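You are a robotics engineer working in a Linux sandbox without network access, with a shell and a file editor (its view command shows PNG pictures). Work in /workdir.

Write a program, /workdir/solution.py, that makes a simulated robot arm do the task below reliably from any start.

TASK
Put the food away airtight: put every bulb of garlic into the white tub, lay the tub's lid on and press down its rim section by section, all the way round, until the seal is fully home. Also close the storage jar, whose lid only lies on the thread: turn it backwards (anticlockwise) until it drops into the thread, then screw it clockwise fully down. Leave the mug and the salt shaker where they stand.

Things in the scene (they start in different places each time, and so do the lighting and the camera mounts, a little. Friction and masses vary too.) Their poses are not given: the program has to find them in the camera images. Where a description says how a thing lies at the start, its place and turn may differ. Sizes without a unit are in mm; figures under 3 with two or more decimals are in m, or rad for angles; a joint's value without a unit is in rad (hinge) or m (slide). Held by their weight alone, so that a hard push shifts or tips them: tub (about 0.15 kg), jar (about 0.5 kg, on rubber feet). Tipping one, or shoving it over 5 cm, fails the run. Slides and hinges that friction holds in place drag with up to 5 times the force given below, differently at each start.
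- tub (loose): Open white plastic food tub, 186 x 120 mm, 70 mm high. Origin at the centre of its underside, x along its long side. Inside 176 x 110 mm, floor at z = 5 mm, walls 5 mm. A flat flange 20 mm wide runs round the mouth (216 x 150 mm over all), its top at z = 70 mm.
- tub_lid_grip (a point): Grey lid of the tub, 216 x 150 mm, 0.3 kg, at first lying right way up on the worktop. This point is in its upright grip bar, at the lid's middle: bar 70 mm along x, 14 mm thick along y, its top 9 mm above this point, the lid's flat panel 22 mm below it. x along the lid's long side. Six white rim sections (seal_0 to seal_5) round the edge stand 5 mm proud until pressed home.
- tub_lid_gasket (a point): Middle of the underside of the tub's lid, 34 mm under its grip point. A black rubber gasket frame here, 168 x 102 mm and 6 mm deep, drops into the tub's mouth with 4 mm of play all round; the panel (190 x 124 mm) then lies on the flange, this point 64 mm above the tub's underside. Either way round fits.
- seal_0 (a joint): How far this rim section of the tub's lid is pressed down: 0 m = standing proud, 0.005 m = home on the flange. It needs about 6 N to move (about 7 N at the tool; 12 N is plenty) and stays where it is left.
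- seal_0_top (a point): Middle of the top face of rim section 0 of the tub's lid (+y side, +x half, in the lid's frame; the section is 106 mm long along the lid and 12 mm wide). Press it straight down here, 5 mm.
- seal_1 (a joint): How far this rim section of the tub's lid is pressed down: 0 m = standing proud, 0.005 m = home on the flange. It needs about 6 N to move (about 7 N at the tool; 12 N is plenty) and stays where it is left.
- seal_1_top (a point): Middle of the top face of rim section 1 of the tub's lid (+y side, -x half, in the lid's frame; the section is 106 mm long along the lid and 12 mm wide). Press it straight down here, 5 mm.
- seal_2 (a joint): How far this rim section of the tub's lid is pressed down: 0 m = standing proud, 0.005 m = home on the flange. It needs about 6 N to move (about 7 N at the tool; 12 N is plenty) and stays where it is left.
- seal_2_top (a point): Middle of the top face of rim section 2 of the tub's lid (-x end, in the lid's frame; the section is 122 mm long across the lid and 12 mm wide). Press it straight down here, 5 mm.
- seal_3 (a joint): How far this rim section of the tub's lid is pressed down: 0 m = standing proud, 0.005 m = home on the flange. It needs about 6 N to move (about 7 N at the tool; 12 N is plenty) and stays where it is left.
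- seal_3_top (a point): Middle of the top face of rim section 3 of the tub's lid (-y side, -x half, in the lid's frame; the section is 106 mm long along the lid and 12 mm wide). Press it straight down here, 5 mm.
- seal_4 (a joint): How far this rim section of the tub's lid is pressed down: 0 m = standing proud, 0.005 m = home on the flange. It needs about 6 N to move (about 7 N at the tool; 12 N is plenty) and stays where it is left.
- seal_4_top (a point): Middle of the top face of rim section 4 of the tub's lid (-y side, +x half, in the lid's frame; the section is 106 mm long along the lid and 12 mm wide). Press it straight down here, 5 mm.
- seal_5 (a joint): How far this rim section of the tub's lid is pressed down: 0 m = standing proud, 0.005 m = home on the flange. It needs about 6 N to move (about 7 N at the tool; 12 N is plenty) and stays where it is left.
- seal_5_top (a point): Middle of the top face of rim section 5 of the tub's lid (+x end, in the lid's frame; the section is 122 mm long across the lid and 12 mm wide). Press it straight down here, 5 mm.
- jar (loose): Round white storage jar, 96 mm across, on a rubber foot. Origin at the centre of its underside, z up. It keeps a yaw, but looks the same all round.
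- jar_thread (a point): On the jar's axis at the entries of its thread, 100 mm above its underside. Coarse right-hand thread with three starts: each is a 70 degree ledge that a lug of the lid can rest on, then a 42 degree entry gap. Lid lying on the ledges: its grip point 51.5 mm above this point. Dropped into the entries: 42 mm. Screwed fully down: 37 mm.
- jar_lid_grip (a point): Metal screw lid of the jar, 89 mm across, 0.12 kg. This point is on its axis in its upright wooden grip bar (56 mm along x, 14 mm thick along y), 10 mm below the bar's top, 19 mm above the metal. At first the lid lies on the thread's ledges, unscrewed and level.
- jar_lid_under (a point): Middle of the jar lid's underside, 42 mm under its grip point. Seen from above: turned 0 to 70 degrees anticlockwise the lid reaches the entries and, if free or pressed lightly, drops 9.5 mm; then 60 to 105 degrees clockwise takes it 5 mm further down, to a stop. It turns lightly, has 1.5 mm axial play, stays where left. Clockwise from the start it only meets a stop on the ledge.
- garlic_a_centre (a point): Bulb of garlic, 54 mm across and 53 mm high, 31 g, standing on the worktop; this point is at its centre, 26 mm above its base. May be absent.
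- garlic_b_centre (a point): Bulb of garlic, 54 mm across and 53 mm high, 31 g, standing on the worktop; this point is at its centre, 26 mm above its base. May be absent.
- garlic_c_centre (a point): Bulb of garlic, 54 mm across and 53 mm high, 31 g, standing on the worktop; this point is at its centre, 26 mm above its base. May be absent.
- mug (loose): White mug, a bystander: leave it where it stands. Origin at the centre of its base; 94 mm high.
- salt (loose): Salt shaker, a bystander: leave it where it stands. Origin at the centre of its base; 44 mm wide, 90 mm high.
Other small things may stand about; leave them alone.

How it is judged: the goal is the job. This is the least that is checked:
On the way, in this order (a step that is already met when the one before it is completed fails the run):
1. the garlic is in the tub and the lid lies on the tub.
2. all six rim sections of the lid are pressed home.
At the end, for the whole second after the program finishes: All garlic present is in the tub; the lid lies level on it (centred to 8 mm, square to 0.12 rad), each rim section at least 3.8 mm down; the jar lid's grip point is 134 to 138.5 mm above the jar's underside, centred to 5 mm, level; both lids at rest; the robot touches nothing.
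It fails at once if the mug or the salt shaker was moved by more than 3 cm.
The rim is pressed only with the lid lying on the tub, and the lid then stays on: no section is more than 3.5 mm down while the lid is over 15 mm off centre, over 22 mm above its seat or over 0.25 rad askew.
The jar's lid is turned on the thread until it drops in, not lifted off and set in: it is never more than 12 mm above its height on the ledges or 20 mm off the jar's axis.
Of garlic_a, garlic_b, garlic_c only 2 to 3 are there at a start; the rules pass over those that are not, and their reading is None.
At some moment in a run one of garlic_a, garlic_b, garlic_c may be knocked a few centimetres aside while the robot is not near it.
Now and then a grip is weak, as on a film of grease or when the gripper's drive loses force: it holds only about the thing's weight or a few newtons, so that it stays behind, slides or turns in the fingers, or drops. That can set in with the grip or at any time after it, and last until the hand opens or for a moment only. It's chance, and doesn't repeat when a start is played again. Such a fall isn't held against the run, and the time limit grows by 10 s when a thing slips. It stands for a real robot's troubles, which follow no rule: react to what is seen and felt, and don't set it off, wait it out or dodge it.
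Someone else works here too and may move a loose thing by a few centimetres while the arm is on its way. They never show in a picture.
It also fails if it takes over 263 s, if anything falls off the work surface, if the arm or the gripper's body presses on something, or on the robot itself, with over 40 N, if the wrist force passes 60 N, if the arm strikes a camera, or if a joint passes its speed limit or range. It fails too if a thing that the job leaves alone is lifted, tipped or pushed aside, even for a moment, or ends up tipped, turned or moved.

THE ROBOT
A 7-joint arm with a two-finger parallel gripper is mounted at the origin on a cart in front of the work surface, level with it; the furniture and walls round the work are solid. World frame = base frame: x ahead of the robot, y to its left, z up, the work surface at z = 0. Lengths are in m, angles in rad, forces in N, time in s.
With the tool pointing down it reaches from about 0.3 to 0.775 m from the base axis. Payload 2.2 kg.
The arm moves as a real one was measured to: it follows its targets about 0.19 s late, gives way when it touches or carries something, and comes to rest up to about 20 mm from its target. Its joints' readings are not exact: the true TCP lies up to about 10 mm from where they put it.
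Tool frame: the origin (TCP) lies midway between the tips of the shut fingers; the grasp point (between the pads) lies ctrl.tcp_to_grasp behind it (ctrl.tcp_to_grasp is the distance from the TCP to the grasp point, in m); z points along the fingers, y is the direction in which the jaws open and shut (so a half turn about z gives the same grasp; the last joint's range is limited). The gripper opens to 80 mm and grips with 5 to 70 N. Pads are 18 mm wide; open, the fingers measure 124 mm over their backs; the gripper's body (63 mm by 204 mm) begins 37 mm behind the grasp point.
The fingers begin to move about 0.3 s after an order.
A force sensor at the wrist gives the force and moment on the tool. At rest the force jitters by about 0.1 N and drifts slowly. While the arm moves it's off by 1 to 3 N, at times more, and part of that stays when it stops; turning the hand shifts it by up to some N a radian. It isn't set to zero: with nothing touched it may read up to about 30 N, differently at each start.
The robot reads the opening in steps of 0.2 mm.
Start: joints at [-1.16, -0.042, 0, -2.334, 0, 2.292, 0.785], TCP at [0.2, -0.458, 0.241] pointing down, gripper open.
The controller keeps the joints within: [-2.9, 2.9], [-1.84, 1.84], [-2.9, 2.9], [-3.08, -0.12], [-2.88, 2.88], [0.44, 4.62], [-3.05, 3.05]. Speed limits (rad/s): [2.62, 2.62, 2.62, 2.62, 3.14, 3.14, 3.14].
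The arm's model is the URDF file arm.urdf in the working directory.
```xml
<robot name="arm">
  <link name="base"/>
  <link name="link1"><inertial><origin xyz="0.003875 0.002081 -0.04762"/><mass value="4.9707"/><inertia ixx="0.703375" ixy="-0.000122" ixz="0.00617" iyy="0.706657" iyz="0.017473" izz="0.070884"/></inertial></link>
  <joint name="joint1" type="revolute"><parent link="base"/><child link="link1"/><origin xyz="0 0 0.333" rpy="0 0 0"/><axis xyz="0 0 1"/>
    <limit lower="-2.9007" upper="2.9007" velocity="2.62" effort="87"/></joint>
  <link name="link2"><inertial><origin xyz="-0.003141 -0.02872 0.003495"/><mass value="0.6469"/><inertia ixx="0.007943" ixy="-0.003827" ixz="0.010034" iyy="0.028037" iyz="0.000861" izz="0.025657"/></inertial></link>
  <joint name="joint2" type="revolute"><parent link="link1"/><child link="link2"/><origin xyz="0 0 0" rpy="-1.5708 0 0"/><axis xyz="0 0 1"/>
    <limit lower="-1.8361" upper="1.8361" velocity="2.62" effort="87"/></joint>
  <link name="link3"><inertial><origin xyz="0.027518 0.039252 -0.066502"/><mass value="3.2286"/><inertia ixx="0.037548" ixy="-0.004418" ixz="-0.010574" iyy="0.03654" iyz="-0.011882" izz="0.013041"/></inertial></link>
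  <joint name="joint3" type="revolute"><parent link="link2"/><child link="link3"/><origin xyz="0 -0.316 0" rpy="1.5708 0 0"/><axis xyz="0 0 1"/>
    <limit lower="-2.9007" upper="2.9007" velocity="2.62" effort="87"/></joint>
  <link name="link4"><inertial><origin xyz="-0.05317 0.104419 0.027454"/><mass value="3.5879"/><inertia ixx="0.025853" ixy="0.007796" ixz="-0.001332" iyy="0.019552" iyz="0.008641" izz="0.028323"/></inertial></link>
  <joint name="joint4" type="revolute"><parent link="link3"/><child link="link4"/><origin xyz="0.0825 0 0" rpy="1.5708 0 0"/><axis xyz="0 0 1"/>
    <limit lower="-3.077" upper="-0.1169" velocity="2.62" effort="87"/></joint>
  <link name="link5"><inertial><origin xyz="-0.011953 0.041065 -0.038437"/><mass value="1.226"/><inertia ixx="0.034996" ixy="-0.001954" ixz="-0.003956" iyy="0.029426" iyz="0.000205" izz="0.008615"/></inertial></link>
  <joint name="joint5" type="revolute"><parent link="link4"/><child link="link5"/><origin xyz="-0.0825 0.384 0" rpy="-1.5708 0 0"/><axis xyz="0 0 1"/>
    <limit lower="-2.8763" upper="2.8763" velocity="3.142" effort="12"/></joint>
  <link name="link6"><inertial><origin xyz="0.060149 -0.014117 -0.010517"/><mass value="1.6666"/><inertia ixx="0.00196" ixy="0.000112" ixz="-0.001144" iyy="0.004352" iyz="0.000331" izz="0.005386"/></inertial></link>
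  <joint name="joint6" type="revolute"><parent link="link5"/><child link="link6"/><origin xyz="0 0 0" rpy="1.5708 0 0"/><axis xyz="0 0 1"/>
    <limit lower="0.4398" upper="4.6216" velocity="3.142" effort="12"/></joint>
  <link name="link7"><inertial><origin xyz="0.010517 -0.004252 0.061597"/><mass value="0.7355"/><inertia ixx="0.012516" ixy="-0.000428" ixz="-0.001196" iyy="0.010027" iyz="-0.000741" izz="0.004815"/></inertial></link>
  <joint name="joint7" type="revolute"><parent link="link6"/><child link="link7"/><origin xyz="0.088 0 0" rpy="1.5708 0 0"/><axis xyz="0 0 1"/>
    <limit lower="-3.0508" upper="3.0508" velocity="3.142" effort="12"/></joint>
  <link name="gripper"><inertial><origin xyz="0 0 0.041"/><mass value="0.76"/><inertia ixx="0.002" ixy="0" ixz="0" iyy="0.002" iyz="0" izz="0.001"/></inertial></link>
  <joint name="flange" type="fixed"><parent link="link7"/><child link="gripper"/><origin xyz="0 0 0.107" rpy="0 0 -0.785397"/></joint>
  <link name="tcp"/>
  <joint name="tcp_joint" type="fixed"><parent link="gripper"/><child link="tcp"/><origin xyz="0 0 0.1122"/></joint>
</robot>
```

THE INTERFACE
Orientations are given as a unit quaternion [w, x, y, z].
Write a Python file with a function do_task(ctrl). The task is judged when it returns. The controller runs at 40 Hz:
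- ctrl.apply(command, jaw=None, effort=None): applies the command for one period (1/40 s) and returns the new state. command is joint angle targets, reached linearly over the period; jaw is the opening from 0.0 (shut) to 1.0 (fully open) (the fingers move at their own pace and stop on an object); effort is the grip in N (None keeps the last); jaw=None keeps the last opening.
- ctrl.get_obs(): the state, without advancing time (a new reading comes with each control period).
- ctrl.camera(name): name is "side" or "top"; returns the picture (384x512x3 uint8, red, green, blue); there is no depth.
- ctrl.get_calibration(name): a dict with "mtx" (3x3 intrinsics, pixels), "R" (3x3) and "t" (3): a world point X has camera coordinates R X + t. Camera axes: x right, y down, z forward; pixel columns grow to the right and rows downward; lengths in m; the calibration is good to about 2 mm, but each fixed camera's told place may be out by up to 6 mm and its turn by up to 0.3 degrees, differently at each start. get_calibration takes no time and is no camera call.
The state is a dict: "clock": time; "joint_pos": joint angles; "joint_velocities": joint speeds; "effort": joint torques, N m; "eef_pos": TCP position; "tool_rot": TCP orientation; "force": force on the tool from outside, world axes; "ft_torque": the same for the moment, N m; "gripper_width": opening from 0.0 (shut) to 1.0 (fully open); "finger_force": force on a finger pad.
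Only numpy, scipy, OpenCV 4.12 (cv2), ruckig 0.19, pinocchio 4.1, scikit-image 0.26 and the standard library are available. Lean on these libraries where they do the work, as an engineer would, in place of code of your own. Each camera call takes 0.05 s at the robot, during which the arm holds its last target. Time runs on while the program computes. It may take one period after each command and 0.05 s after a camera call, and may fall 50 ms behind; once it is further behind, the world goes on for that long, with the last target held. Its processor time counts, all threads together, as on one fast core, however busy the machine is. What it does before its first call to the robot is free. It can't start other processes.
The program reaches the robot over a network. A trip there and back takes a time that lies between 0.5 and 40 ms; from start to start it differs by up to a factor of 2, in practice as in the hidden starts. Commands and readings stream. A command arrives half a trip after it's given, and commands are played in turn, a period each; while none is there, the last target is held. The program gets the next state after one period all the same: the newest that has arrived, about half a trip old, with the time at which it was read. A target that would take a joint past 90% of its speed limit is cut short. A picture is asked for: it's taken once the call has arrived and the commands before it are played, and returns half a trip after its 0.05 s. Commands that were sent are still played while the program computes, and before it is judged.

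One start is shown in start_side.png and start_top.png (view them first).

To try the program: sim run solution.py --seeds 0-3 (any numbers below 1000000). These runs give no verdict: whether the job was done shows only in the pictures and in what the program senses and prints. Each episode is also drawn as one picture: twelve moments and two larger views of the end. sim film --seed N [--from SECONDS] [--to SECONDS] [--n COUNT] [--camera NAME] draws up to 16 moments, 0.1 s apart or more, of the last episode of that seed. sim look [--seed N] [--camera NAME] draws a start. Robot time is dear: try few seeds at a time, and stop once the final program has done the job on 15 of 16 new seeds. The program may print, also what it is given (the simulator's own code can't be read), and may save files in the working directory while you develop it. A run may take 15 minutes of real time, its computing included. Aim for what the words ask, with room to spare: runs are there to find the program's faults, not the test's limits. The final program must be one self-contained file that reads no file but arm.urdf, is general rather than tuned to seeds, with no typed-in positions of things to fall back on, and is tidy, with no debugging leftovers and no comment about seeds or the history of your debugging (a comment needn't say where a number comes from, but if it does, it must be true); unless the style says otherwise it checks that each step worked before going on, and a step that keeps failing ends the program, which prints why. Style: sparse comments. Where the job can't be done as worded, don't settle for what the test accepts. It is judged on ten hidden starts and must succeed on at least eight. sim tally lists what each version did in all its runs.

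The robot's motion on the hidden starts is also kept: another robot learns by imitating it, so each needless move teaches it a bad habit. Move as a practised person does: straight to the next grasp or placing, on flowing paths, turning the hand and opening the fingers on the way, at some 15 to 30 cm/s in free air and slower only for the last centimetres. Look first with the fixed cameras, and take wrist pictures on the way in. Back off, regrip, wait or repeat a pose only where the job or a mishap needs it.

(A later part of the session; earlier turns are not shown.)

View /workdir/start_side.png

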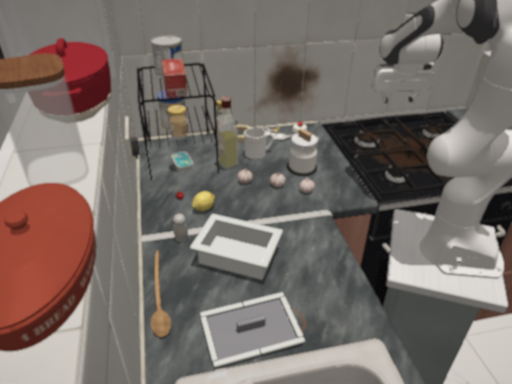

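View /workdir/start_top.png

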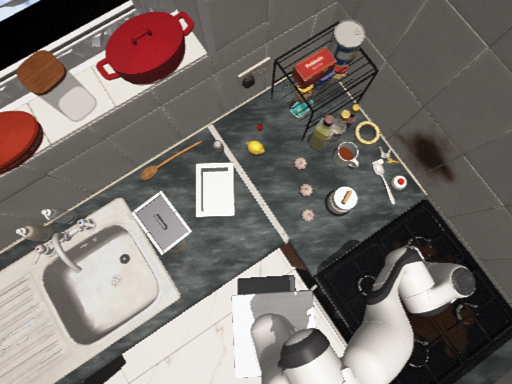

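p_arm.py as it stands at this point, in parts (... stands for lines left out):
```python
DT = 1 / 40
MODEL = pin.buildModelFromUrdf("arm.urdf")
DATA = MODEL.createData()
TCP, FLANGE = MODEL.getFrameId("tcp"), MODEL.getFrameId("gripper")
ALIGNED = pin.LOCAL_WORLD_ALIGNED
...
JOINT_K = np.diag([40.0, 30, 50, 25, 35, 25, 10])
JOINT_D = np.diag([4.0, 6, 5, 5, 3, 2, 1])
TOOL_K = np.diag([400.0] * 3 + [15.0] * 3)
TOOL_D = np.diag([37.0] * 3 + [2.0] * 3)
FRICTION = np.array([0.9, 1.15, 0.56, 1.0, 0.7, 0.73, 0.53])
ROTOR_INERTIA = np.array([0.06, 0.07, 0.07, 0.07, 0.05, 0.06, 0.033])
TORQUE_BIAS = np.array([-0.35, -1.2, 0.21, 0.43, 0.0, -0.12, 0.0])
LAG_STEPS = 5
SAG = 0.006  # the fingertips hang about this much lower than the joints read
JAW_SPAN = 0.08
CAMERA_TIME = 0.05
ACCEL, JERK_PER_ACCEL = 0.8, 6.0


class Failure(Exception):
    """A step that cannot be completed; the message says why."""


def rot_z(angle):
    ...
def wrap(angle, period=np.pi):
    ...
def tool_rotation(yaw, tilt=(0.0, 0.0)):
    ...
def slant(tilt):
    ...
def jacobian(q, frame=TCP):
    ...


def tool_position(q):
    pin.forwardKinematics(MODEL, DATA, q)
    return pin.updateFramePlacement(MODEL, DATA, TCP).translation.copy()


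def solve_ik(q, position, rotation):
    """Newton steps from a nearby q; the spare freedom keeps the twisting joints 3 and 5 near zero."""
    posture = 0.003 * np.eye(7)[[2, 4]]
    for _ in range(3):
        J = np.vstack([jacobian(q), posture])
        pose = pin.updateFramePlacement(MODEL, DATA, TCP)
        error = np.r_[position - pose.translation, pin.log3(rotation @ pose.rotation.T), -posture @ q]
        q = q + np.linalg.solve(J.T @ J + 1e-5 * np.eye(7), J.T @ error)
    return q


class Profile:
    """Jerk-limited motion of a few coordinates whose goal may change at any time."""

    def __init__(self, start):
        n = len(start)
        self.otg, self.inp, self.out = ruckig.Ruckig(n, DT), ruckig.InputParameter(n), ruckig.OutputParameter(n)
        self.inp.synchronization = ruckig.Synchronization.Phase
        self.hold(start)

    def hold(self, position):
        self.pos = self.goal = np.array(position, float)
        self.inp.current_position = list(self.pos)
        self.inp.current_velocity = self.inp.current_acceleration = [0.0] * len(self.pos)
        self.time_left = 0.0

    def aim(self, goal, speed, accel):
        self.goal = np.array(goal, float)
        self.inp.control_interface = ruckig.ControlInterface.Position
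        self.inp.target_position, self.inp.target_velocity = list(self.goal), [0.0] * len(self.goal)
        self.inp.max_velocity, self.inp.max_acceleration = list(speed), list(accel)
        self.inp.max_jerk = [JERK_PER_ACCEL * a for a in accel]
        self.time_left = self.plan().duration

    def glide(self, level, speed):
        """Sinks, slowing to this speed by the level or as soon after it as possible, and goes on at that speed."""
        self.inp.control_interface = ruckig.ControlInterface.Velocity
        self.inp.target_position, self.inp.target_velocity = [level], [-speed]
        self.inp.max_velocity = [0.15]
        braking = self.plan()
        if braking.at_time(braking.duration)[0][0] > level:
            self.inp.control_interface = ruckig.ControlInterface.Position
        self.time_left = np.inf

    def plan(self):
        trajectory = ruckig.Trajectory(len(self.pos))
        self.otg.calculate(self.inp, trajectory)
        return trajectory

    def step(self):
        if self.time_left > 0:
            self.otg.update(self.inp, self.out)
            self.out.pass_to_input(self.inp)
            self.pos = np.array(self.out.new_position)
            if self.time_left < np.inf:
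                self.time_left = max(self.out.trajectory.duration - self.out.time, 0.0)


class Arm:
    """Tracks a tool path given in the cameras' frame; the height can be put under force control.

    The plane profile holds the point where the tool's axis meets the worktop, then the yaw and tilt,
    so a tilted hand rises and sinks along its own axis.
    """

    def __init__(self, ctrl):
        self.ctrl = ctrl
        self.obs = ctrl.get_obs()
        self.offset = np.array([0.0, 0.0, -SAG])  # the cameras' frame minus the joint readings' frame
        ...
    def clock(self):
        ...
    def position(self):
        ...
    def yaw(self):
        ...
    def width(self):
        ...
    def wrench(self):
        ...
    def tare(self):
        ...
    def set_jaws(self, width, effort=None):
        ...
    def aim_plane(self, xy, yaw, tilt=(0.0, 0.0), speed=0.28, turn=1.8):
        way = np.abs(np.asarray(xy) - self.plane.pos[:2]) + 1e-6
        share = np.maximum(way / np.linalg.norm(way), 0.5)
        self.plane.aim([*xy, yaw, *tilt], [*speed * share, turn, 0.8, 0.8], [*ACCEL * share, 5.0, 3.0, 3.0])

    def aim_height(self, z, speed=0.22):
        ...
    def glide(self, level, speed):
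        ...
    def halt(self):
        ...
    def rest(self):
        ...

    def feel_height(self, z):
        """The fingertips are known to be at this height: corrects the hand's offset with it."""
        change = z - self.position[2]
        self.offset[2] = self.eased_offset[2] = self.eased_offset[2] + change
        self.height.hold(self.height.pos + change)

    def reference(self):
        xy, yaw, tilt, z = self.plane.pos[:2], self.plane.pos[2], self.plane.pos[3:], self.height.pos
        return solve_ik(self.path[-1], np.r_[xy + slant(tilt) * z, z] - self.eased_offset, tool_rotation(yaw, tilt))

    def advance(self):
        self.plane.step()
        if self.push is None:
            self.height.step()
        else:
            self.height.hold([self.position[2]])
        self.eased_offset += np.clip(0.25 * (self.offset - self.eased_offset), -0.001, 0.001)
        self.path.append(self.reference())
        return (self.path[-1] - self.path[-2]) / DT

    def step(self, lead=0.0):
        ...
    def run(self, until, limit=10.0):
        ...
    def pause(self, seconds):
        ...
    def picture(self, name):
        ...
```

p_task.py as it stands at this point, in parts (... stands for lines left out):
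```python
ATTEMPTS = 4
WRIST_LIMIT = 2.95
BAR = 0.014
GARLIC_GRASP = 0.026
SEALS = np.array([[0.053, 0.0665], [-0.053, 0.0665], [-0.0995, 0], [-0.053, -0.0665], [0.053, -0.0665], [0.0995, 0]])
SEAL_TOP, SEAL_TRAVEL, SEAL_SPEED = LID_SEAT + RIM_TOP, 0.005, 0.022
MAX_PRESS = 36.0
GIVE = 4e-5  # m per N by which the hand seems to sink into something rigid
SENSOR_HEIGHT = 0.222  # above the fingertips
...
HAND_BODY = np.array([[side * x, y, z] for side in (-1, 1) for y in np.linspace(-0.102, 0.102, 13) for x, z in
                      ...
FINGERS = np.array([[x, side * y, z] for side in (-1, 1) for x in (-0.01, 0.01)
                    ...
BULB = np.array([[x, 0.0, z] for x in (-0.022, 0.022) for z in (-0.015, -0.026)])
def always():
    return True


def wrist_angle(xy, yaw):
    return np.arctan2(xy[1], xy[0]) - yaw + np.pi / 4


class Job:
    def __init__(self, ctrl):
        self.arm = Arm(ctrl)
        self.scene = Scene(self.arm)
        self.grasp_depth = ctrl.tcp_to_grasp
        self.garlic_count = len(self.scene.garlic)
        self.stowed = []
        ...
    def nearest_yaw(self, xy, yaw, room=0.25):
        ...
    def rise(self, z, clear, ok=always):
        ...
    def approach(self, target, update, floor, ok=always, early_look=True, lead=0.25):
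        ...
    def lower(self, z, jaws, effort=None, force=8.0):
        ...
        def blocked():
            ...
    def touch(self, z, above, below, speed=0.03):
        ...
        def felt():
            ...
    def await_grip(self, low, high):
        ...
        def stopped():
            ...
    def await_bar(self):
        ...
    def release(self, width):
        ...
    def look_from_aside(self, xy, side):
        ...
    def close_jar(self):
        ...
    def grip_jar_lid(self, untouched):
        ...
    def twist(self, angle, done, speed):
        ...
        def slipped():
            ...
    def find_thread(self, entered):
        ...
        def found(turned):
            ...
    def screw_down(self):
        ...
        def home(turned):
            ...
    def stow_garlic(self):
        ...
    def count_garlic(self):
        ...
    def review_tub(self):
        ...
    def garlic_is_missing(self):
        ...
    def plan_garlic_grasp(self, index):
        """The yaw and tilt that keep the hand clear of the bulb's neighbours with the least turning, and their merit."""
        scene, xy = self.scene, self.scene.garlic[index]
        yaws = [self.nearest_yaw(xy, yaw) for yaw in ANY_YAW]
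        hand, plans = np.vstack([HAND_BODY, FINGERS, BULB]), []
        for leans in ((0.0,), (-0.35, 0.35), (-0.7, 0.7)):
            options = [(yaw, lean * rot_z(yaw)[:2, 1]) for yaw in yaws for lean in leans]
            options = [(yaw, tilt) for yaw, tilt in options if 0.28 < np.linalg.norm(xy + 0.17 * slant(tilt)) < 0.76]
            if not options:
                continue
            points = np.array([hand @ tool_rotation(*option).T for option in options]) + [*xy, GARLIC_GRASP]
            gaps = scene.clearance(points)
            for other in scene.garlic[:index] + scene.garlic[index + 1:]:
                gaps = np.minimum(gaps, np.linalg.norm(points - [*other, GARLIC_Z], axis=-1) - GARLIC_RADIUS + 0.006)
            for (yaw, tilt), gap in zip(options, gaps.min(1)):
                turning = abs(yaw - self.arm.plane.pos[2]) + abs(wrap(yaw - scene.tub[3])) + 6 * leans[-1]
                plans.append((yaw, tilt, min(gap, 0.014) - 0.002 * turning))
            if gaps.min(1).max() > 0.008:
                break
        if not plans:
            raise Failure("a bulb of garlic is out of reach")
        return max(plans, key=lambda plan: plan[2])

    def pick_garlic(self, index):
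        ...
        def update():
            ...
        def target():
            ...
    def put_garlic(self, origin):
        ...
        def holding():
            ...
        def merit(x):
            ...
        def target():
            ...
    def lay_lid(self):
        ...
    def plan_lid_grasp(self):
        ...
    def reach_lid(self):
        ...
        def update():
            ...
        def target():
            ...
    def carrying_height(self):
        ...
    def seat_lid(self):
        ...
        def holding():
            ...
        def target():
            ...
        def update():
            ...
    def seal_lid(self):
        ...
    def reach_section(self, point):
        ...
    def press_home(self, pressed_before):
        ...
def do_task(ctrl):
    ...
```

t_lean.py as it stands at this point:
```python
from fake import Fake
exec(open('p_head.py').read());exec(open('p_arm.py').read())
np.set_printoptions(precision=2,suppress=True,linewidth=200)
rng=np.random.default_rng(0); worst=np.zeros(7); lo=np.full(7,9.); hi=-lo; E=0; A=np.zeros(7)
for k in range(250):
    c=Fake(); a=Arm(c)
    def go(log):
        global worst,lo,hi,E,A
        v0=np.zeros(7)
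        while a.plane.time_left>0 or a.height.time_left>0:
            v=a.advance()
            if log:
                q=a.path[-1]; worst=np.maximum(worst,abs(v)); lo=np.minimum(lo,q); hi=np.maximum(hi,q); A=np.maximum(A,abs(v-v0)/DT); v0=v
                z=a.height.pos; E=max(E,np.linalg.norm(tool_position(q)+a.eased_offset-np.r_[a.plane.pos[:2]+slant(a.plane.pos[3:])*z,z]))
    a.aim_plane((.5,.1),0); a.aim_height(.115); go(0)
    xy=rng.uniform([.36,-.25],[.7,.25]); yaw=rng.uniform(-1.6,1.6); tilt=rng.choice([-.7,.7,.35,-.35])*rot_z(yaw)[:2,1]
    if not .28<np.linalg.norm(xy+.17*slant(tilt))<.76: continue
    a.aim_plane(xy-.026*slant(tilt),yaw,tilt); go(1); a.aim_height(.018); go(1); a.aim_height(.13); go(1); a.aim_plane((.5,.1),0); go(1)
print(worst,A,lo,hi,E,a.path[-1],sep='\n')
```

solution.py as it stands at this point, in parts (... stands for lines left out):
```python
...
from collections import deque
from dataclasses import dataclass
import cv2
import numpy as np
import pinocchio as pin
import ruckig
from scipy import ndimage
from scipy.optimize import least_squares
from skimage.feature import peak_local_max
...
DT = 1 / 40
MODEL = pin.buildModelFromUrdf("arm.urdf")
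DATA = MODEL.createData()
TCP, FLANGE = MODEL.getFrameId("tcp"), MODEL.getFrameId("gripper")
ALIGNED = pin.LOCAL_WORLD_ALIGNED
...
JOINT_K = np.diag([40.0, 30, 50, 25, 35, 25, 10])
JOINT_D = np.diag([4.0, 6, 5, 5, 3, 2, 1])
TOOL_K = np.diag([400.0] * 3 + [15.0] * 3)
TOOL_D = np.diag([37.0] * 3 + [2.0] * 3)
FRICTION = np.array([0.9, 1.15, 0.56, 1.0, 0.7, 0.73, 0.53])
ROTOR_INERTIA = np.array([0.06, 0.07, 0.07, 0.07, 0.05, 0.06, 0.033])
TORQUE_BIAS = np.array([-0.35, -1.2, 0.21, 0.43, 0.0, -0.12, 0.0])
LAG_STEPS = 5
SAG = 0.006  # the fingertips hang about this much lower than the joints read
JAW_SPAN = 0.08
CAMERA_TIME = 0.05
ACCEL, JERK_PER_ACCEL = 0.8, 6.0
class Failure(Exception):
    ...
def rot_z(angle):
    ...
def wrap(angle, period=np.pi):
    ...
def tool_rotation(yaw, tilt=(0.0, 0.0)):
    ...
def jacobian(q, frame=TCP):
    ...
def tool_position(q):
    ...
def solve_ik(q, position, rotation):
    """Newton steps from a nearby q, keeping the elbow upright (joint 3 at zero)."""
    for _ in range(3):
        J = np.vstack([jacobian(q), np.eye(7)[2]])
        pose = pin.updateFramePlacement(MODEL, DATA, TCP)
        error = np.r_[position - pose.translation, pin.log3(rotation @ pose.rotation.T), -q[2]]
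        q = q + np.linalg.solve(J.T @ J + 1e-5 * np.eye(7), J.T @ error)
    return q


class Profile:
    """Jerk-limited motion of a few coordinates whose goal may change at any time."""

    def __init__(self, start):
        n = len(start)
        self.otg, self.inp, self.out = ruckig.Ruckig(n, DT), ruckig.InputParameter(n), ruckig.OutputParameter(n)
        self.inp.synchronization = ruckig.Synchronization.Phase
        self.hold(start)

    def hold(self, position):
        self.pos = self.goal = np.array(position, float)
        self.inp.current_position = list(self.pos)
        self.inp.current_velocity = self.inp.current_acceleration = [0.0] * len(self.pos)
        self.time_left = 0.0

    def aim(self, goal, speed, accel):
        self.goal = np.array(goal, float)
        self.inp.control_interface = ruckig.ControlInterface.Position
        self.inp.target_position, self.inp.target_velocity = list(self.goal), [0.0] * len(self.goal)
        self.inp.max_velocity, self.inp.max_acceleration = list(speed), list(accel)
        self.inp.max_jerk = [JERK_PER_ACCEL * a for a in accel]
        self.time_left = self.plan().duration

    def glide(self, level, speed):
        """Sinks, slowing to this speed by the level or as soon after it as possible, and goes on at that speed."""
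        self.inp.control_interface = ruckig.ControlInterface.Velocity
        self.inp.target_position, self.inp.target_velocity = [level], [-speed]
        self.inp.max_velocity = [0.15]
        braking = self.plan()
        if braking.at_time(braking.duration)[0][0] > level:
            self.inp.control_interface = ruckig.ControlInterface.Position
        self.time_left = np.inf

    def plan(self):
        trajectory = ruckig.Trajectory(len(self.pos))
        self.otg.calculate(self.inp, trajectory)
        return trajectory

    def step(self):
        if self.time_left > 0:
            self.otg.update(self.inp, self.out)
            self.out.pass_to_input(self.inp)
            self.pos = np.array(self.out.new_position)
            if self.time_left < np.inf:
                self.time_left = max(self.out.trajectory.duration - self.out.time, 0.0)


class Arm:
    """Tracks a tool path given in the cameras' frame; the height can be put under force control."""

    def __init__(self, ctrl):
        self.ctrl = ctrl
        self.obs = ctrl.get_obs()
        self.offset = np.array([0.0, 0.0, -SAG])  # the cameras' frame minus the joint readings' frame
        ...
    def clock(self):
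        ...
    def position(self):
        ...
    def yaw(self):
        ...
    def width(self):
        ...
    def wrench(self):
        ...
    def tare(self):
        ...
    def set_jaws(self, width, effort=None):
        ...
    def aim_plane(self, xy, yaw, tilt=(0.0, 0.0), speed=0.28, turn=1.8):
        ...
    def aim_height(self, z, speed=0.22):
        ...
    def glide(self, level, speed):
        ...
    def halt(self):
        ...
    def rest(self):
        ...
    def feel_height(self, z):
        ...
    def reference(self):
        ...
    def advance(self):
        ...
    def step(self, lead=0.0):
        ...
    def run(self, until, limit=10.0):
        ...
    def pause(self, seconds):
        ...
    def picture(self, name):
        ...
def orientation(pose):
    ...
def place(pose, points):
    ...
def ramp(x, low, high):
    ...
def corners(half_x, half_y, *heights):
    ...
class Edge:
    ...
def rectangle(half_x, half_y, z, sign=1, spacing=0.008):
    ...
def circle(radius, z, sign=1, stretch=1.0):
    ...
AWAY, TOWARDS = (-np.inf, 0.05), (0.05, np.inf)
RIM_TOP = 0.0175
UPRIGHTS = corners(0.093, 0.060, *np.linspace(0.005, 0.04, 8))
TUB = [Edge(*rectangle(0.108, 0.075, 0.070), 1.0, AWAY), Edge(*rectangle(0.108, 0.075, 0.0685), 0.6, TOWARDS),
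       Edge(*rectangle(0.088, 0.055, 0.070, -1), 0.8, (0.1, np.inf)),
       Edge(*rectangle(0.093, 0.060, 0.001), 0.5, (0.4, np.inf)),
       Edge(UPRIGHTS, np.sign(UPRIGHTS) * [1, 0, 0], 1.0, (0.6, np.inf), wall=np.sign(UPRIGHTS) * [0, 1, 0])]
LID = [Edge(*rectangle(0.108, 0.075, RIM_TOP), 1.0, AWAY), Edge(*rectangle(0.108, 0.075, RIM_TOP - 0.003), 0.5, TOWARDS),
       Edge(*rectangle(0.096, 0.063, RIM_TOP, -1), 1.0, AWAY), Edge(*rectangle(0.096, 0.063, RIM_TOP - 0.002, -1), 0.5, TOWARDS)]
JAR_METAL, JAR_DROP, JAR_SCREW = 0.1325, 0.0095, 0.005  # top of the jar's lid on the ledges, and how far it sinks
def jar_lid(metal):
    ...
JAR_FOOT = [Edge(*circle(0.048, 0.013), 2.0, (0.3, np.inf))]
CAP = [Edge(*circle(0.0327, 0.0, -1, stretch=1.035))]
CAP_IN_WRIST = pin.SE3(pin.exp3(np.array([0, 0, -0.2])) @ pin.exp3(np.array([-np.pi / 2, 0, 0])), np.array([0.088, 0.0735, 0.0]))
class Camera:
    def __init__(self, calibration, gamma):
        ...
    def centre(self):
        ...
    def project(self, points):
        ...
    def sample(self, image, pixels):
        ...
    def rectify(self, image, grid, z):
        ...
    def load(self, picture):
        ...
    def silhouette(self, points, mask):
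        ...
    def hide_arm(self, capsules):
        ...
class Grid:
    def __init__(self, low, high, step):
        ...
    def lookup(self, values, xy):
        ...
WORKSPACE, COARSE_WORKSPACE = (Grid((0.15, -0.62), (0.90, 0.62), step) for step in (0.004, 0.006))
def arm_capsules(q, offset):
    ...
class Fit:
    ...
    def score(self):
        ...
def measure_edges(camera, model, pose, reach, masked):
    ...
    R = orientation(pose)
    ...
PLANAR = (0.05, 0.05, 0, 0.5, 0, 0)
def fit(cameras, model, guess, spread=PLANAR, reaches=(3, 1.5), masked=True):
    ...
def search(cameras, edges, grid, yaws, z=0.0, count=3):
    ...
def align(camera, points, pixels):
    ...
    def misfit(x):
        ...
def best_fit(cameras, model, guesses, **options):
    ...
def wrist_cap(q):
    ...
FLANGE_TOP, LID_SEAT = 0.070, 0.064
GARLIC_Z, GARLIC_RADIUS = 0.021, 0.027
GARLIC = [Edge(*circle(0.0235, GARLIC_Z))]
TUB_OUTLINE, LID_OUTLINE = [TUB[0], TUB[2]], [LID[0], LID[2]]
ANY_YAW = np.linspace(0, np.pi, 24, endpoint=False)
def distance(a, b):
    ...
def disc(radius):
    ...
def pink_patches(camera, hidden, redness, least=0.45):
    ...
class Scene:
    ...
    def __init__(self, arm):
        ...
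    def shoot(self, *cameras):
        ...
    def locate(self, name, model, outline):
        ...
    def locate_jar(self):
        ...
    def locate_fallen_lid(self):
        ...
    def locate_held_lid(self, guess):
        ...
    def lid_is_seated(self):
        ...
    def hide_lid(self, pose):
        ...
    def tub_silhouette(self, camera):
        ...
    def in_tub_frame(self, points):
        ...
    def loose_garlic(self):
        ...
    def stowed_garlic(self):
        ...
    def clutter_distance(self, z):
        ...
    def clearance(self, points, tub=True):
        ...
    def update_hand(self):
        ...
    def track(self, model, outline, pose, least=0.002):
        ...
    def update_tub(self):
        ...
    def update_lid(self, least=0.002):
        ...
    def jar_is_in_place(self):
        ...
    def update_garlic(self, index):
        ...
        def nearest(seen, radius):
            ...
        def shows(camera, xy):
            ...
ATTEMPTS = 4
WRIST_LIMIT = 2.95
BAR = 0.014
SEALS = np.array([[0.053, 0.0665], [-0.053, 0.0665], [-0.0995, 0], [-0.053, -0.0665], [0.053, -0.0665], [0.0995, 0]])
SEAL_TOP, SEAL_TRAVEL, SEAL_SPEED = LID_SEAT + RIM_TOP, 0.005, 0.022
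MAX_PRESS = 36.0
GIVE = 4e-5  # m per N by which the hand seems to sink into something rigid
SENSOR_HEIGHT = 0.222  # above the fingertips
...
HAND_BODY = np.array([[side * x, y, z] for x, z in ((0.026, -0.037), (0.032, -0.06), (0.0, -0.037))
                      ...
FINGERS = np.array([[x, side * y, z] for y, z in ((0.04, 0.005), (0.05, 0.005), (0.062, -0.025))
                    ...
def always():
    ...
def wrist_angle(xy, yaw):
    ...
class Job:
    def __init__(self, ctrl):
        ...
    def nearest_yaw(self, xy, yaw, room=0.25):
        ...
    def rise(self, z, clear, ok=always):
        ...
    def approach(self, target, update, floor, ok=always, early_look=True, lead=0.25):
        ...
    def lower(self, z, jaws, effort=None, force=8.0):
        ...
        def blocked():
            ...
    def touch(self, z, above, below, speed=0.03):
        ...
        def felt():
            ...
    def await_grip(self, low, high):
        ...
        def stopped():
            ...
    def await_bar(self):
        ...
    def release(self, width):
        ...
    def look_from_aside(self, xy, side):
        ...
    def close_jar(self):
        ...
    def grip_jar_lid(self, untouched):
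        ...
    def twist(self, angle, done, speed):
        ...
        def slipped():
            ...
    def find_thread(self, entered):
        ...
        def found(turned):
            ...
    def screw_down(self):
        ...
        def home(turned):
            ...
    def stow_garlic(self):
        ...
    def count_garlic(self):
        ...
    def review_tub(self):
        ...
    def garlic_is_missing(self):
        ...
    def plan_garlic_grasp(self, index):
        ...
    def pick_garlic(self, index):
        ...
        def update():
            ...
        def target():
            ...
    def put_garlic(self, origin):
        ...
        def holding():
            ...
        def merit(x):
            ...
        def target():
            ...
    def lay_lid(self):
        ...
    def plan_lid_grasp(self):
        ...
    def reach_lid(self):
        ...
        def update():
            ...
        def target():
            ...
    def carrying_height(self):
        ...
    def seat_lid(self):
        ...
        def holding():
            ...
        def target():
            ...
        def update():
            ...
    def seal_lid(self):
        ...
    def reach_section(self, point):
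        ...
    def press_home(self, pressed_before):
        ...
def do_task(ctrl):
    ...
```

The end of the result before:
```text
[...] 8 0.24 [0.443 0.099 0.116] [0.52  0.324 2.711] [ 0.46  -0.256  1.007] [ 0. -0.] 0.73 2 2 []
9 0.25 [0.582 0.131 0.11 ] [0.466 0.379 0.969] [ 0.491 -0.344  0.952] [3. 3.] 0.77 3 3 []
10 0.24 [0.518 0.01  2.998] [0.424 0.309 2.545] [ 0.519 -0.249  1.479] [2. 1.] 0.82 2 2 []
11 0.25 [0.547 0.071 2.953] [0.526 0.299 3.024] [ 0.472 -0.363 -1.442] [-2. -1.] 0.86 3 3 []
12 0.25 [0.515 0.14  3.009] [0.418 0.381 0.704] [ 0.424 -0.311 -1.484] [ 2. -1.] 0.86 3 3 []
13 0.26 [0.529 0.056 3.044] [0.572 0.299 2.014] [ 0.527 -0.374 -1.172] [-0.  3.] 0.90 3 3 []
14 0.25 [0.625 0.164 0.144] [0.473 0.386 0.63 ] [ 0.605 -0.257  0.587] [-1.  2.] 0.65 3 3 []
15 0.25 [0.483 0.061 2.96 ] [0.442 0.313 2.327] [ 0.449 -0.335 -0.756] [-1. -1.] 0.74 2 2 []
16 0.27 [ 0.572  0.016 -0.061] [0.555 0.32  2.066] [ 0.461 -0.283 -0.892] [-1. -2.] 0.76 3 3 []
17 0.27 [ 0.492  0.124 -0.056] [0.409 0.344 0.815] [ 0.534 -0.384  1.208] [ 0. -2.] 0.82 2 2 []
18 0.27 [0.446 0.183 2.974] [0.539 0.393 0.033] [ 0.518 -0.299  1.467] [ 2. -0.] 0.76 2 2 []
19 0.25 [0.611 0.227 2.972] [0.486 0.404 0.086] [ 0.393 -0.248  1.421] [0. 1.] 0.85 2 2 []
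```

```bash
cd /workdir && python - <<'E'
def sub(f,a,b,n=1):
    s=open(f).read(); assert s.count(a)==n,(f,a,s.count(a)); open(f,'w').write(s.replace(a,b))
sub('p_arm.py','''        return solve_ik(self.path[-1], np.r_[xy + slant(tilt) * z, z]''','''        run = z / (1 + (z / SLANT_TOP) ** 4) ** 0.25
        return solve_ik(self.path[-1], np.r_[xy + slant(tilt) * run, z]''')
sub('p_arm.py','so a tilted hand rises and sinks along its own axis.','so that below SLANT_TOP a tilted hand rises and sinks along its own axis.')
sub('p_head.py','CAMERA_TIME = 0.05\n','CAMERA_TIME = 0.05\nSLANT_TOP = 0.11\n')
sub('p_task.py','''            options = [(yaw, tilt) for yaw, tilt in options if 0.28 < np.linalg.norm(xy + 0.17 * slant(tilt)) < 0.76]
''','''            options = [(yaw, tilt) for yaw, tilt in options if within_reach(xy, tilt)]
''')
sub('p_task.py','''class Job:''','''def within_reach(xy, tilt):
    """Whether the wrist can stand where a hand with this tilt needs it."""
    return 0.25 < np.linalg.norm(xy + 0.28 * slant(tilt)) < 0.775 - 0.09 * np.linalg.norm(tilt)


class Job:''')
sub('t_lean.py',"if not .28<np.linalg.norm(xy+.17*slant(tilt))<.76: continue","if not .25<np.linalg.norm(xy+.28*slant(tilt))<.775-.09*np.linalg.norm(tilt): continue")
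sub('t_lean.py',"a.aim_height(.115)","a.aim_height(rng.choice([.115,.21]))")
sub('t_lean.py',"*z,z]","*z/(1+(z/.11)**4)**.25,z]")
sub('t_lean.py',"go(1)\nprint","go(1)\n    if worst.max()>2: print(xy,yaw,tilt,worst); worst*=0\nprint")
E
python t_lean.py
```

```text
Traceback (most recent call last):
  File "<stdin>", line 6, in <module>
  File "<stdin>", line 2, in sub
AssertionError: ('p_head.py', 'CAMERA_TIME = 0.05\n', 0)
Traceback (most recent call last):
  File "/workdir/t_lean.py", line 15, in <module>
    a.aim_plane((.5,.1),0); a.aim_height(.115); go(0)
                                                ~~^^^
  File "/workdir/t_lean.py", line 11, in go
    v=a.advance()
  File "<string>", line 202, in advance
  File "<string>", line 192, in reference
NameError: name 'SLANT_TOP' is not defined
```

```bash
cd /workdir && python - <<'E'
def sub(f,a,b,n=1):
    s=open(f).read(); assert s.count(a)==n,(f,a,s.count(a)); open(f,'w').write(s.replace(a,b))
sub('p_arm.py','CAMERA_TIME = 0.05\n','CAMERA_TIME = 0.05\nSLANT_TOP = 0.11\n')
sub('p_task.py','''            options = [(yaw, tilt) for yaw, tilt in options if 0.28 < np.linalg.norm(xy + 0.17 * slant(tilt)) < 0.76]
''','''            options = [(yaw, tilt) for yaw, tilt in options if within_reach(xy, tilt)]
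''')
sub('p_task.py','''class Job:''','''def within_reach(xy, tilt):
    """Whether the wrist can stand where a hand with this tilt needs it."""
    return 0.25 < np.linalg.norm(xy + 0.28 * slant(tilt)) < 0.775 - 0.09 * np.linalg.norm(tilt)


class Job:''')
sub('t_lean.py',"if not .28<np.linalg.norm(xy+.17*slant(tilt))<.76: continue","if not .25<np.linalg.norm(xy+.28*slant(tilt))<.775-.09*np.linalg.norm(tilt): continue")
sub('t_lean.py',"a.aim_height(.115)","a.aim_height(rng.choice([.115,.21]))")
sub('t_lean.py',"*z,z]","*z/(1+(z/.11)**4)**.25,z]")
sub('t_lean.py',"go(1)\nprint","go(1)\n    if worst.max()>2: print(xy,yaw,tilt,worst); worst*=0\nprint")
E
python t_lean.py
```

```text
[0.37 0.11] -1.0379020140718112 [-0.3  -0.18] [33.45  5.39 32.24  1.16 11.81  2.25  8.79]
[0.61 0.01] -0.6072259982113419 [-0.4  -0.57] [0.91 0.97 1.19 1.66 3.17 1.46 3.53]
[0.64 0.14] -0.8340177824225532 [-0.52 -0.47] [1.34 0.82 1.11 0.7  1.54 1.   2.84]
[ 0.38 -0.08] -1.119105705936515 [-0.31 -0.15] [1.57 1.07 2.01 0.72 2.56 0.7  2.01]
[0.53 0.01] 0.9145142422841839 [ 0.28 -0.21] [2.99 1.19 2.83 0.69 3.21 0.99 3.5 ]
[0.61 0.21] 1.4973638077588687 [ 0.7  -0.05] [0.81 1.   0.97 0.42 1.27 0.74 2.69]
[0.65 0.24] 1.4630725747550835 [ 0.7  -0.08] [0.64 0.76 0.68 0.68 1.05 0.56 2.53]
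[0.69 0.19] 1.0315962481378254 [ 0.6  -0.36] [1.81 1.08 1.82 0.64 1.03 0.56 2.24]
[0.61 0.06] -1.5092308316367327 [-0.7  -0.04] [0.69 0.55 0.5  0.68 0.91 0.9  2.49]
[0.38 0.17] -1.3865919719452755 [-0.34 -0.06] [0.93 0.67 1.03 0.32 0.78 0.72 2.89]
[0.57 0.23] -0.41790588450662125 [-0.14 -0.32] [1.18 0.75 0.78 0.45 1.04 0.89 2.02]
[ 0.58 -0.11] 0.6484866261113162 [ 0.42 -0.56] [ 9.35  6.43  8.22  2.28 18.59  6.12 14.8 ]
[0.4  0.18] -1.409714714878917 [-0.35 -0.06] [0.65 0.62 0.78 0.21 0.73 0.68 2.84]
[ 0.47 -0.12] 1.161984653405817 [ 0.32 -0.14] [1.74 0.98 1.77 0.4  1.55 0.92 3.18]
[ 0.53 -0.08] 1.5837355141149372 [0.35 0.  ] [0.75 0.52 0.37 0.4  0.62 0.55 2.84]
[ 0.44 -0.18] 0.5441979178077951 [ 0.18 -0.3 ] [13.04  2.65 12.54  0.99  8.97  2.1   6.76]
[ 0.61 -0.21] -0.3357065332545037 [-0.23 -0.66] [ 5.77  0.85  5.48  0.97 12.5   1.25 10.54]
[0.52 0.21] 0.8509347767643916 [ 0.26 -0.23] [1.71 0.9  1.57 0.37 2.28 0.78 2.32]
[ 0.4  -0.21] -1.3749559885785023 [-0.34 -0.07] [29.8   5.88 30.33  1.35 16.11  2.81 12.38]
[ 0.58 -0.  ] -1.0766610681712632 [-0.31 -0.17] [0.68 0.75 0.73 0.2  0.88 0.59 2.37]
[ 0.63 -0.01] 1.563825066777023 [ 0.7 -0. ] [0.96 0.66 0.52 0.89 0.99 1.07 2.89]
[0.69 0.15] -0.05996641095914046 [-0.04 -0.7 ] [3.95 1.04 3.62 0.84 4.87 1.28 3.44]
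[0.56 0.08] 1.3238104406636446 [ 0.34 -0.09] [0.59 0.71 0.67 0.22 0.74 0.59 2.65]
[ 0.64 -0.06] -0.558254028477746 [-0.37 -0.59] [ 4.96  1.06  4.27  1.5  10.9   1.23  9.49]
[0.39 0.1 ] 0.9252947958564675 [ 0.28 -0.21] [1.36 0.99 1.5  1.03 2.67 0.82 3.95]
[0.47 0.15] -0.8789489859978716 [-0.27 -0.22] [3.1  1.27 3.02 0.33 2.9  1.15 3.37]
[0.6  0.16] 1.5418506331897404 [ 0.7  -0.02] [0.83 0.94 0.95 0.56 1.1  0.91 2.75]
[0.5  0.24] 1.5167500955275366 [ 0.35 -0.02] [0.96 0.82 1.01 0.19 1.15 0.67 2.2 ]
[ 0.6 -0.1] 0.8564872639471157 [ 0.26 -0.23] [1.04 0.67 0.5  0.43 0.68 0.5  2.26]
[0.68 0.09] 1.0361003468568692 [ 0.6  -0.36] [1.91 1.68 1.97 0.64 3.48 1.25 2.88]
[0.51 0.04] -1.1924528898506528 [-0.33 -0.13] [1.4  0.95 1.45 1.46 1.45 0.97 2.59]
[ 0.37 -0.17] 1.226939947627398 [-0.33  0.12] [7.7  2.13 7.36 0.47 4.9  1.94 3.43]
[0.6  0.11] 0.4673440754123357 [ 0.32 -0.62] [3.72 0.82 3.39 0.75 2.61 1.37 1.6 ]
[ 0.56 -0.01] -0.7803199314307445 [-0.25 -0.25] [1.57 0.96 1.47 1.22 2.08 0.86 2.3 ]
[0.37 0.04] -0.9884471249277607 [-0.58 -0.38] [0.54 0.93 0.71 0.78 2.45 0.79 3.68]
[ 0.4  -0.02] -0.33708864937292793 [-0.12 -0.33] [22.61 30.26 30.19  4.51 16.23 19.86 22.2 ]
[0.61 0.07] 0.7224245921659835 [ 0.46 -0.53] [2.17 0.85 2.1  0.74 4.35 1.04 5.3 ]
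[0.48 0.01] -0.2344923400632286 [-0.16 -0.68] [5.35 1.16 4.97 0.79 7.15 1.2  6.61]
[0.43 0.22] -1.0797768807893817 [-0.62 -0.33] [1.97 1.26 2.24 0.43 1.66 1.36 3.37]
[0.59 0.17] 0.8243090746627959 [ 0.26 -0.24] [0.66 0.69 0.72 0.43 0.82 0.65 2.25]
[0.56 0.23] 0.6928423506105825 [ 0.45 -0.54] [4.82 1.01 4.71 1.56 4.13 1.69 2.26]
[0.56 0.24] 1.0785505015040124 [ 0.31 -0.17] [0.72 0.72 0.74 0.33 0.91 0.57 2.21]
[ 0.57 -0.04] 0.3654445941374518 [ 0.25 -0.65] [2.52 0.86 2.54 0.97 6.69 1.2  6.77]
[ 0.49 -0.17] 1.2061852586528348 [ 0.33 -0.12] [0.93 1.03 0.67 1.6  0.75 1.44 2.66]
[ 0.38 -0.15] 0.43610769151827133 [ 0.15 -0.32] [1.56 1.02 1.95 0.8  2.51 0.66 2.38]
[ 0.5 -0.1] -0.7132131538017351 [-0.23 -0.26] [9.52 1.64 9.02 1.14 9.39 1.61 7.25]
[0.66 0.22] -0.7620351492674008 [-0.48 -0.51] [1.34 1.09 0.97 1.69 1.35 1.41 2.57]
[ 0.52 -0.16] 1.509220013712857 [ 0.7  -0.04] [1.21 0.75 0.37 0.99 1.22 1.01 3.47]
[ 0.58 -0.13] 1.3897153224251588 [ 0.34 -0.06] [0.94 0.64 0.28 0.66 0.63 0.52 2.86]
[ 0.45 -0.17] -0.9622274908576 [-0.29 -0.2 ] [28.14  3.26 27.85  1.53 16.94  2.37 13.25]
[0.47 0.  ] 0.3019987280408283 [ 0.1  -0.33] [30.64  2.42 29.43  2.68 24.05  2.12 19.52]
[0.45 0.09] 0.21818925408554213 [ 0.08 -0.34] [7.02 0.95 6.31 1.1  6.64 1.46 5.05]
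[0.39 0.02] -1.069660313752729 [-0.61 -0.34] [0.51 0.88 0.73 0.68 2.   0.69 3.28]
[ 0.37 -0.06] -0.08574729155657979 [-0.03 -0.35] [3.35 1.29 3.22 1.09 3.43 0.98 2.5 ]
[ 0.48 -0.14] -0.6981500597288776 [-0.45 -0.54] [1.43 0.96 0.94 0.62 3.37 0.76 3.4 ]
[ 0.5  -0.06] 0.3557582477893575 [ 0.12 -0.33] [9.71 1.29 9.01 0.6  8.31 1.22 6.39]
[0.47 0.21] -0.08762390773285622 [-0.06 -0.7 ] [10.82  1.2  11.38  1.07  6.91  2.48  6.7 ]
[0.52 0.13] -0.04759303779315083 [-0.02 -0.35] [2.52 0.93 2.27 0.61 3.46 1.14 2.61]
[0.61 0.09] 0.5020846397621668 [ 0.34 -0.61] [ 5.52  0.85  5.14  1.76 12.46  1.31 11.5 ]
[0.51 0.06] -0.3921170190962111 [-0.27 -0.65] [1.32 0.91 1.16 0.73 3.73 0.99 3.87]
[ 0.62 -0.11] 1.4016842228409732 [ 0.35 -0.06] [0.91 0.55 0.46 0.78 0.58 0.81 2.76]
[ 0.42 -0.13] 0.7426562667836296 [ 0.47 -0.52] [1.46 0.85 0.66 0.85 3.47 1.09 4.76]
[0.44 0.15] -0.15664811370850562 [-0.11 -0.69] [32.54 33.67 31.55  4.9  15.57 16.96 28.71]
[0.56 0.14] -1.0003095266268125 [-0.29 -0.19] [0.8  0.65 0.53 0.38 0.89 0.54 2.82]
[0.42 0.18] 1.2449481412589107 [ 0.33 -0.11] [25.89  4.99 25.85  1.65 18.39  3.06 14.28]
[0.38 0.14] -0.07864014851926804 [-0.03 -0.35] [4.21 1.02 4.82 1.26 4.56 1.22 3.81]
[ 0.48 -0.06] -0.8205679990331334 [-0.51 -0.48] [1.14 0.89 0.9  0.64 2.73 0.64 3.2 ]
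[ 0.37 -0.22] -1.5109891001687386 [-0.35 -0.02] [25.24  4.23 24.42  2.02 20.17  3.34 15.64]
[0.39 0.12] 1.1533194716125594 [ 0.64 -0.28] [1.8  1.47 2.1  1.03 3.37 1.81 4.46]
[ 0.53 -0.17] -0.8778962807088704 [-0.27 -0.22] [1.68 0.93 1.55 0.35 2.31 0.78 1.66]
[0.51 0.24] -0.228073160048623 [-0.08 -0.34] [1.46 0.8  1.31 0.32 1.59 0.68 2.17]
[0.36 0.11] -0.3248689830882814 [-0.11 -0.33] [4.5  1.21 4.94 1.36 2.06 1.09 2.75]
[0.68 0.15] -1.2084238508943785 [-0.33 -0.12] [0.84 1.12 0.82 1.73 1.1  1.44 2.11]
[ 0.57 -0.11] -0.3675125624759281 [-0.25 -0.65] [6.05 0.88 6.05 0.78 5.12 1.58 3.82]
[0.62 0.18] -1.175025193394278 [-0.65 -0.27] [0.93 0.7  0.56 0.88 1.12 0.72 2.71]
[ 0.5  -0.16] 0.9026593933997122 [ 0.27 -0.22] [1.3  0.93 1.34 1.43 1.4  1.17 2.46]
[ 0.45 -0.13] 0.8723723212261199 [ 0.27 -0.23] [7.73 2.11 7.44 1.1  6.08 1.84 4.46]
[ 0.43 -0.1 ] 0.30577553549119796 [ 0.11 -0.33] [1.49 0.95 1.43 0.96 2.73 1.09 3.38]
[0.58 0.11] -0.4088287225759395 [-0.28 -0.64] [6.8  1.91 6.3  1.07 6.97 1.56 4.25]
[ 0.5  -0.03] 1.5849593708411556 [0.7  0.01] [0.96 0.66 0.91 0.46 1.25 0.85 3.38]
[ 0.39 -0.06] -0.5540870478534117 [-0.18 -0.3 ] [ 4.76  1.67  6.54  1.78 12.69  1.23  9.65]
[ 0.37 -0.06] -0.5302001156598244 [-0.18 -0.3 ] [28.3  23.26 25.57  3.29 14.84 16.45 21.01]
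[0.5  0.16] 1.265158696831286 [ 0.33 -0.11] [3.07 1.21 2.93 0.46 3.1  1.06 2.7 ]
[ 0.37 -0.16] 0.8735318581155398 [ 0.54 -0.45] [1.68 0.79 0.92 0.84 2.58 1.08 3.93]
[ 0.55 -0.15] 0.8533141836167499 [ 0.53 -0.46] [5.96 3.09 6.1  0.46 7.07 2.42 4.95]
[0.64 0.2 ] 0.8084720630987725 [ 0.51 -0.48] [ 7.42  2.72  6.32  3.21 18.55  3.57 16.76]
[0.47 0.18] -1.599391994856501 [-0.35  0.01] [0.51 0.48 0.35 0.25 0.52 0.56 2.53]
[ 0.57 -0.  ] -1.0007017974110979 [-0.59 -0.38] [ 8.59  4.99  8.35  1.26 13.71  3.93  9.64]
[0.52 0.04] 0.8634249968026211 [ 0.53 -0.45] [1.4  0.85 1.28 1.14 3.58 0.95 4.94]
[0.55 0.21] -0.5230113204942703 [-0.17 -0.3 ] [1.29 0.75 0.85 0.28 1.15 0.56 2.62]
[0.62 0.03] -1.043876100072029 [-0.3  -0.18] [0.42 0.63 0.56 0.48 0.77 0.47 2.32]
[ 0.46 -0.04] 0.21559144223540128 [ 0.07 -0.34] [33.11  2.27 31.31  4.2  29.42  2.55 24.71]
[0.44 0.15] 1.0889009915187127 [ 0.62 -0.32] [1.09 0.97 1.41 0.64 2.62 1.06 3.83]
[0.46 0.09] 0.6599530027563976 [ 0.43 -0.55] [36.63 31.21 38.62  4.72 12.22 16.65 25.62]
[0.48 0.03] 0.01120897834692558 [ 0.   -0.35] [3.69 0.89 3.41 1.17 4.44 1.35 3.41]
[0.39 0.13] -1.2051125498779083 [0.33 0.13] [3.31 1.17 3.12 0.4  2.33 1.19 1.63]
[ 0.58 -0.16] 1.0356932320532084 [ 0.6  -0.36] [1.4  1.01 1.18 1.49 1.46 1.45 3.14]
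[0.64 0.18] -1.2581075945814348 [-0.33 -0.11] [0.61 1.24 0.35 1.94 0.57 1.41 2.46]
[ 0.49 -0.17] -0.38397473077357924 [-0.26 -0.65] [16.39  1.5  16.03  1.91  9.04  1.86  6.77]
[0. 0. 0. 0. 0. 0. 0.]
[1445.45 1493.4  1123.58  199.95  999.56  763.47 1217.28]
[-3.3  -3.21 -2.02 -3.11 -2.58  1.44 -2.78]
[ 3.35  1.07  2.1  -1.36  2.21  5.6   4.37]
0.04608496344794524
[ 0.2   0.19  0.   -2.36 -0.    2.55  0.98]
```

```bash
cd /workdir && python - <<'E'
def sub(f,a,b,n=1):
    s=open(f).read(); assert s.count(a)==n,(f,a,s.count(a)); open(f,'w').write(s.replace(a,b))
f='p_arm.py'
s=open(f).read(); a=s.index('def solve_ik'); b=s.index('class Profile')
s=s[:a]+'''def solve_ik(q, plane, z, offset):
    """Newton steps from a nearby q, keeping the elbow upright (joint 3 at zero).

    plane holds the point where the tool's axis meets the worktop, then the yaw and tilt,
    so that below SLANT_TOP a tilted hand rises and sinks along its own axis.
    """
    xy, yaw, tilt = plane[:2], plane[2], plane[3:]
    position = np.r_[xy + slant(tilt) * z / (1 + (z / SLANT_TOP) ** 4) ** 0.25, z] - offset
    rotation = tool_rotation(yaw, tilt)
    for _ in range(3):
        J = np.vstack([jacobian(q), np.eye(7)[2]])
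        pose = pin.updateFramePlacement(MODEL, DATA, TCP)
        error = np.r_[position - pose.translation, pin.log3(rotation @ pose.rotation.T), -q[2]]
        q = q + np.linalg.solve(J.T @ J + 1e-5 * np.eye(7), J.T @ error)
    return q


'''+s[b:]
a=s.index('    def reference(self'); b=s.index('    def advance(self')
s=s[:a]+'''    def can_lean(self, xy, yaw, tilt):
        """Whether the joints can follow calmly, well inside their limits, as the hand tilts over xy and sinks."""
        q, upright = self.path[-1], np.r_[xy, yaw, 0.0, 0.0]
        for plane in np.linspace(self.plane.pos, upright, 5):
            q = solve_ik(q, plane, 0.13, self.offset)
        for z in (0.13, 0.07, 0.02):
            stage = q = solve_ik(q, upright, z, self.offset)
            for plane in np.linspace(upright, np.r_[xy, yaw, tilt], int(np.linalg.norm(tilt) / 0.1) + 2):
                before, stage = stage, solve_ik(stage, plane, z, self.offset)
                margin = np.minimum(stage - MODEL.lowerPositionLimit, MODEL.upperPositionLimit - stage).min()
                if np.abs(stage - before).max() > 0.4 or margin < 0.1 or stage[3] > -0.9:
                    return False
        return True

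    def reference(self):
        return solve_ik(self.path[-1], self.plane.pos, self.height.pos[0], self.eased_offset)

'''+s[b:]
open(f,'w').write(s)
sub(f,'''force control.

    The plane profile holds the point where the tool's axis meets the worktop, then the yaw and tilt,
    so that below SLANT_TOP a tilted hand rises and sinks along its own axis.
    """''','''force control."""''')
sub(f,"turn, 0.8, 0.8], [*ACCEL * share, 5.0, 3.0, 3.0]","turn, 0.3, 0.3], [*ACCEL * share, 5.0, 1.0, 1.0]")
f='p_task.py'
s=open(f).read(); a=s.index('def within_reach'); b=s.index('class Job'); open(f,'w').write(s[:a]+s[b:])
sub(f,'''            options = [(yaw, tilt) for yaw, tilt in options if within_reach(xy, tilt)]
            if not options:
                continue
''','')
sub(f,'''        if not plans:
            raise Failure("a bulb of garlic is out of reach")
        return max(plans, key=lambda plan: plan[2])
''','''        for yaw, tilt, merit in sorted(plans, key=lambda plan: -plan[2]):
            if not tilt.any() or self.arm.can_lean(xy, yaw, tilt):
                return yaw, tilt, merit
''')
sub(f,'''            if gaps.min(1).max() > 0.008:
''','''            if not any(leans) and gaps.min(1).max() > 0.008:
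''')
s=open('t_lean.py').read()
s=s.replace("if not .25<np.linalg.norm(xy+.28*slant(tilt))<.775-.09*np.linalg.norm(tilt): continue","if not a.can_lean(xy,yaw,tilt): rej+=1; continue").replace("rng=np","rej=0; rng=np").replace("print(worst,A","print(rej,worst,A").replace("worst.max()>2:","worst.max()>2.2:")
open('t_lean.py','w').write(s)
E
python t_lean.py; sed -n '/def plan_garlic_grasp/,/def pick_garlic/p' p_task.py
```

```text
[ 0.47 -0.12] 1.161984653405817 [ 0.32 -0.14] [0.73 0.73 0.   0.89 1.25 0.63 2.22]
[ 0.53 -0.08] 1.5837355141149372 [0.35 0.  ] [0.43 0.46 0.   0.34 0.54 0.45 2.2 ]
[ 0.48 -0.16] -0.34664064174751097 [-0.12 -0.33] [1.4  1.03 0.   1.34 7.42 0.77 6.17]
[ 0.49 -0.17] 1.2061852586528348 [ 0.33 -0.12] [0.64 0.91 0.   1.58 1.29 1.03 2.3 ]
[ 0.5  -0.16] 0.9026593933997122 [ 0.27 -0.22] [0.7  0.95 0.   1.6  0.96 0.95 2.29]
[ 0.45 -0.13] 0.8723723212261199 [ 0.27 -0.23] [0.72 0.72 0.   0.53 1.11 0.55 2.48]
88
[0.75 0.9  0.   1.56 1.28 0.97 1.81]
[ 18.51   4.83   0.    14.52 103.45   7.13  85.89]
[-0.61 -0.17 -0.   -2.7  -1.78  1.24 -1.82]
[ 0.78  1.01  0.   -0.98  1.86  3.21  2.94]
7.165818361321075e-07
[ 0.2   0.03  0.   -2.32 -0.    2.35  0.98]
    def plan_garlic_grasp(self, index):
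        """The yaw and tilt that keep the hand clear of the bulb's neighbours with the least turning, and their merit."""
        scene, xy = self.scene, self.scene.garlic[index]
        yaws = [self.nearest_yaw(xy, yaw) for yaw in ANY_YAW]
        hand, plans = np.vstack([HAND_BODY, FINGERS, BULB]), []
        for leans in ((0.0,), (-0.35, 0.35), (-0.7, 0.7)):
            options = [(yaw, lean * rot_z(yaw)[:2, 1]) for yaw in yaws for lean in leans]
            points = np.array([hand @ tool_rotation(*option).T for option in options]) + [*xy, GARLIC_GRASP]
            gaps = scene.clearance(points)
            for other in scene.garlic[:index] + scene.garlic[index + 1:]:
                gaps = np.minimum(gaps, np.linalg.norm(points - [*other, GARLIC_Z], axis=-1) - GARLIC_RADIUS + 0.006)
            for (yaw, tilt), gap in zip(options, gaps.min(1)):
                turning = abs(yaw - self.arm.plane.pos[2]) + abs(wrap(yaw - scene.tub[3])) + 6 * leans[-1]
                plans.append((yaw, tilt, min(gap, 0.014) - 0.002 * turning))
            if not any(leans) and gaps.min(1).max() > 0.008:
                break
        for yaw, tilt, merit in sorted(plans, key=lambda plan: -plan[2]):
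            if not tilt.any() or self.arm.can_lean(xy, yaw, tilt):
                return yaw, tilt, merit

    def pick_garlic(self, index):
```

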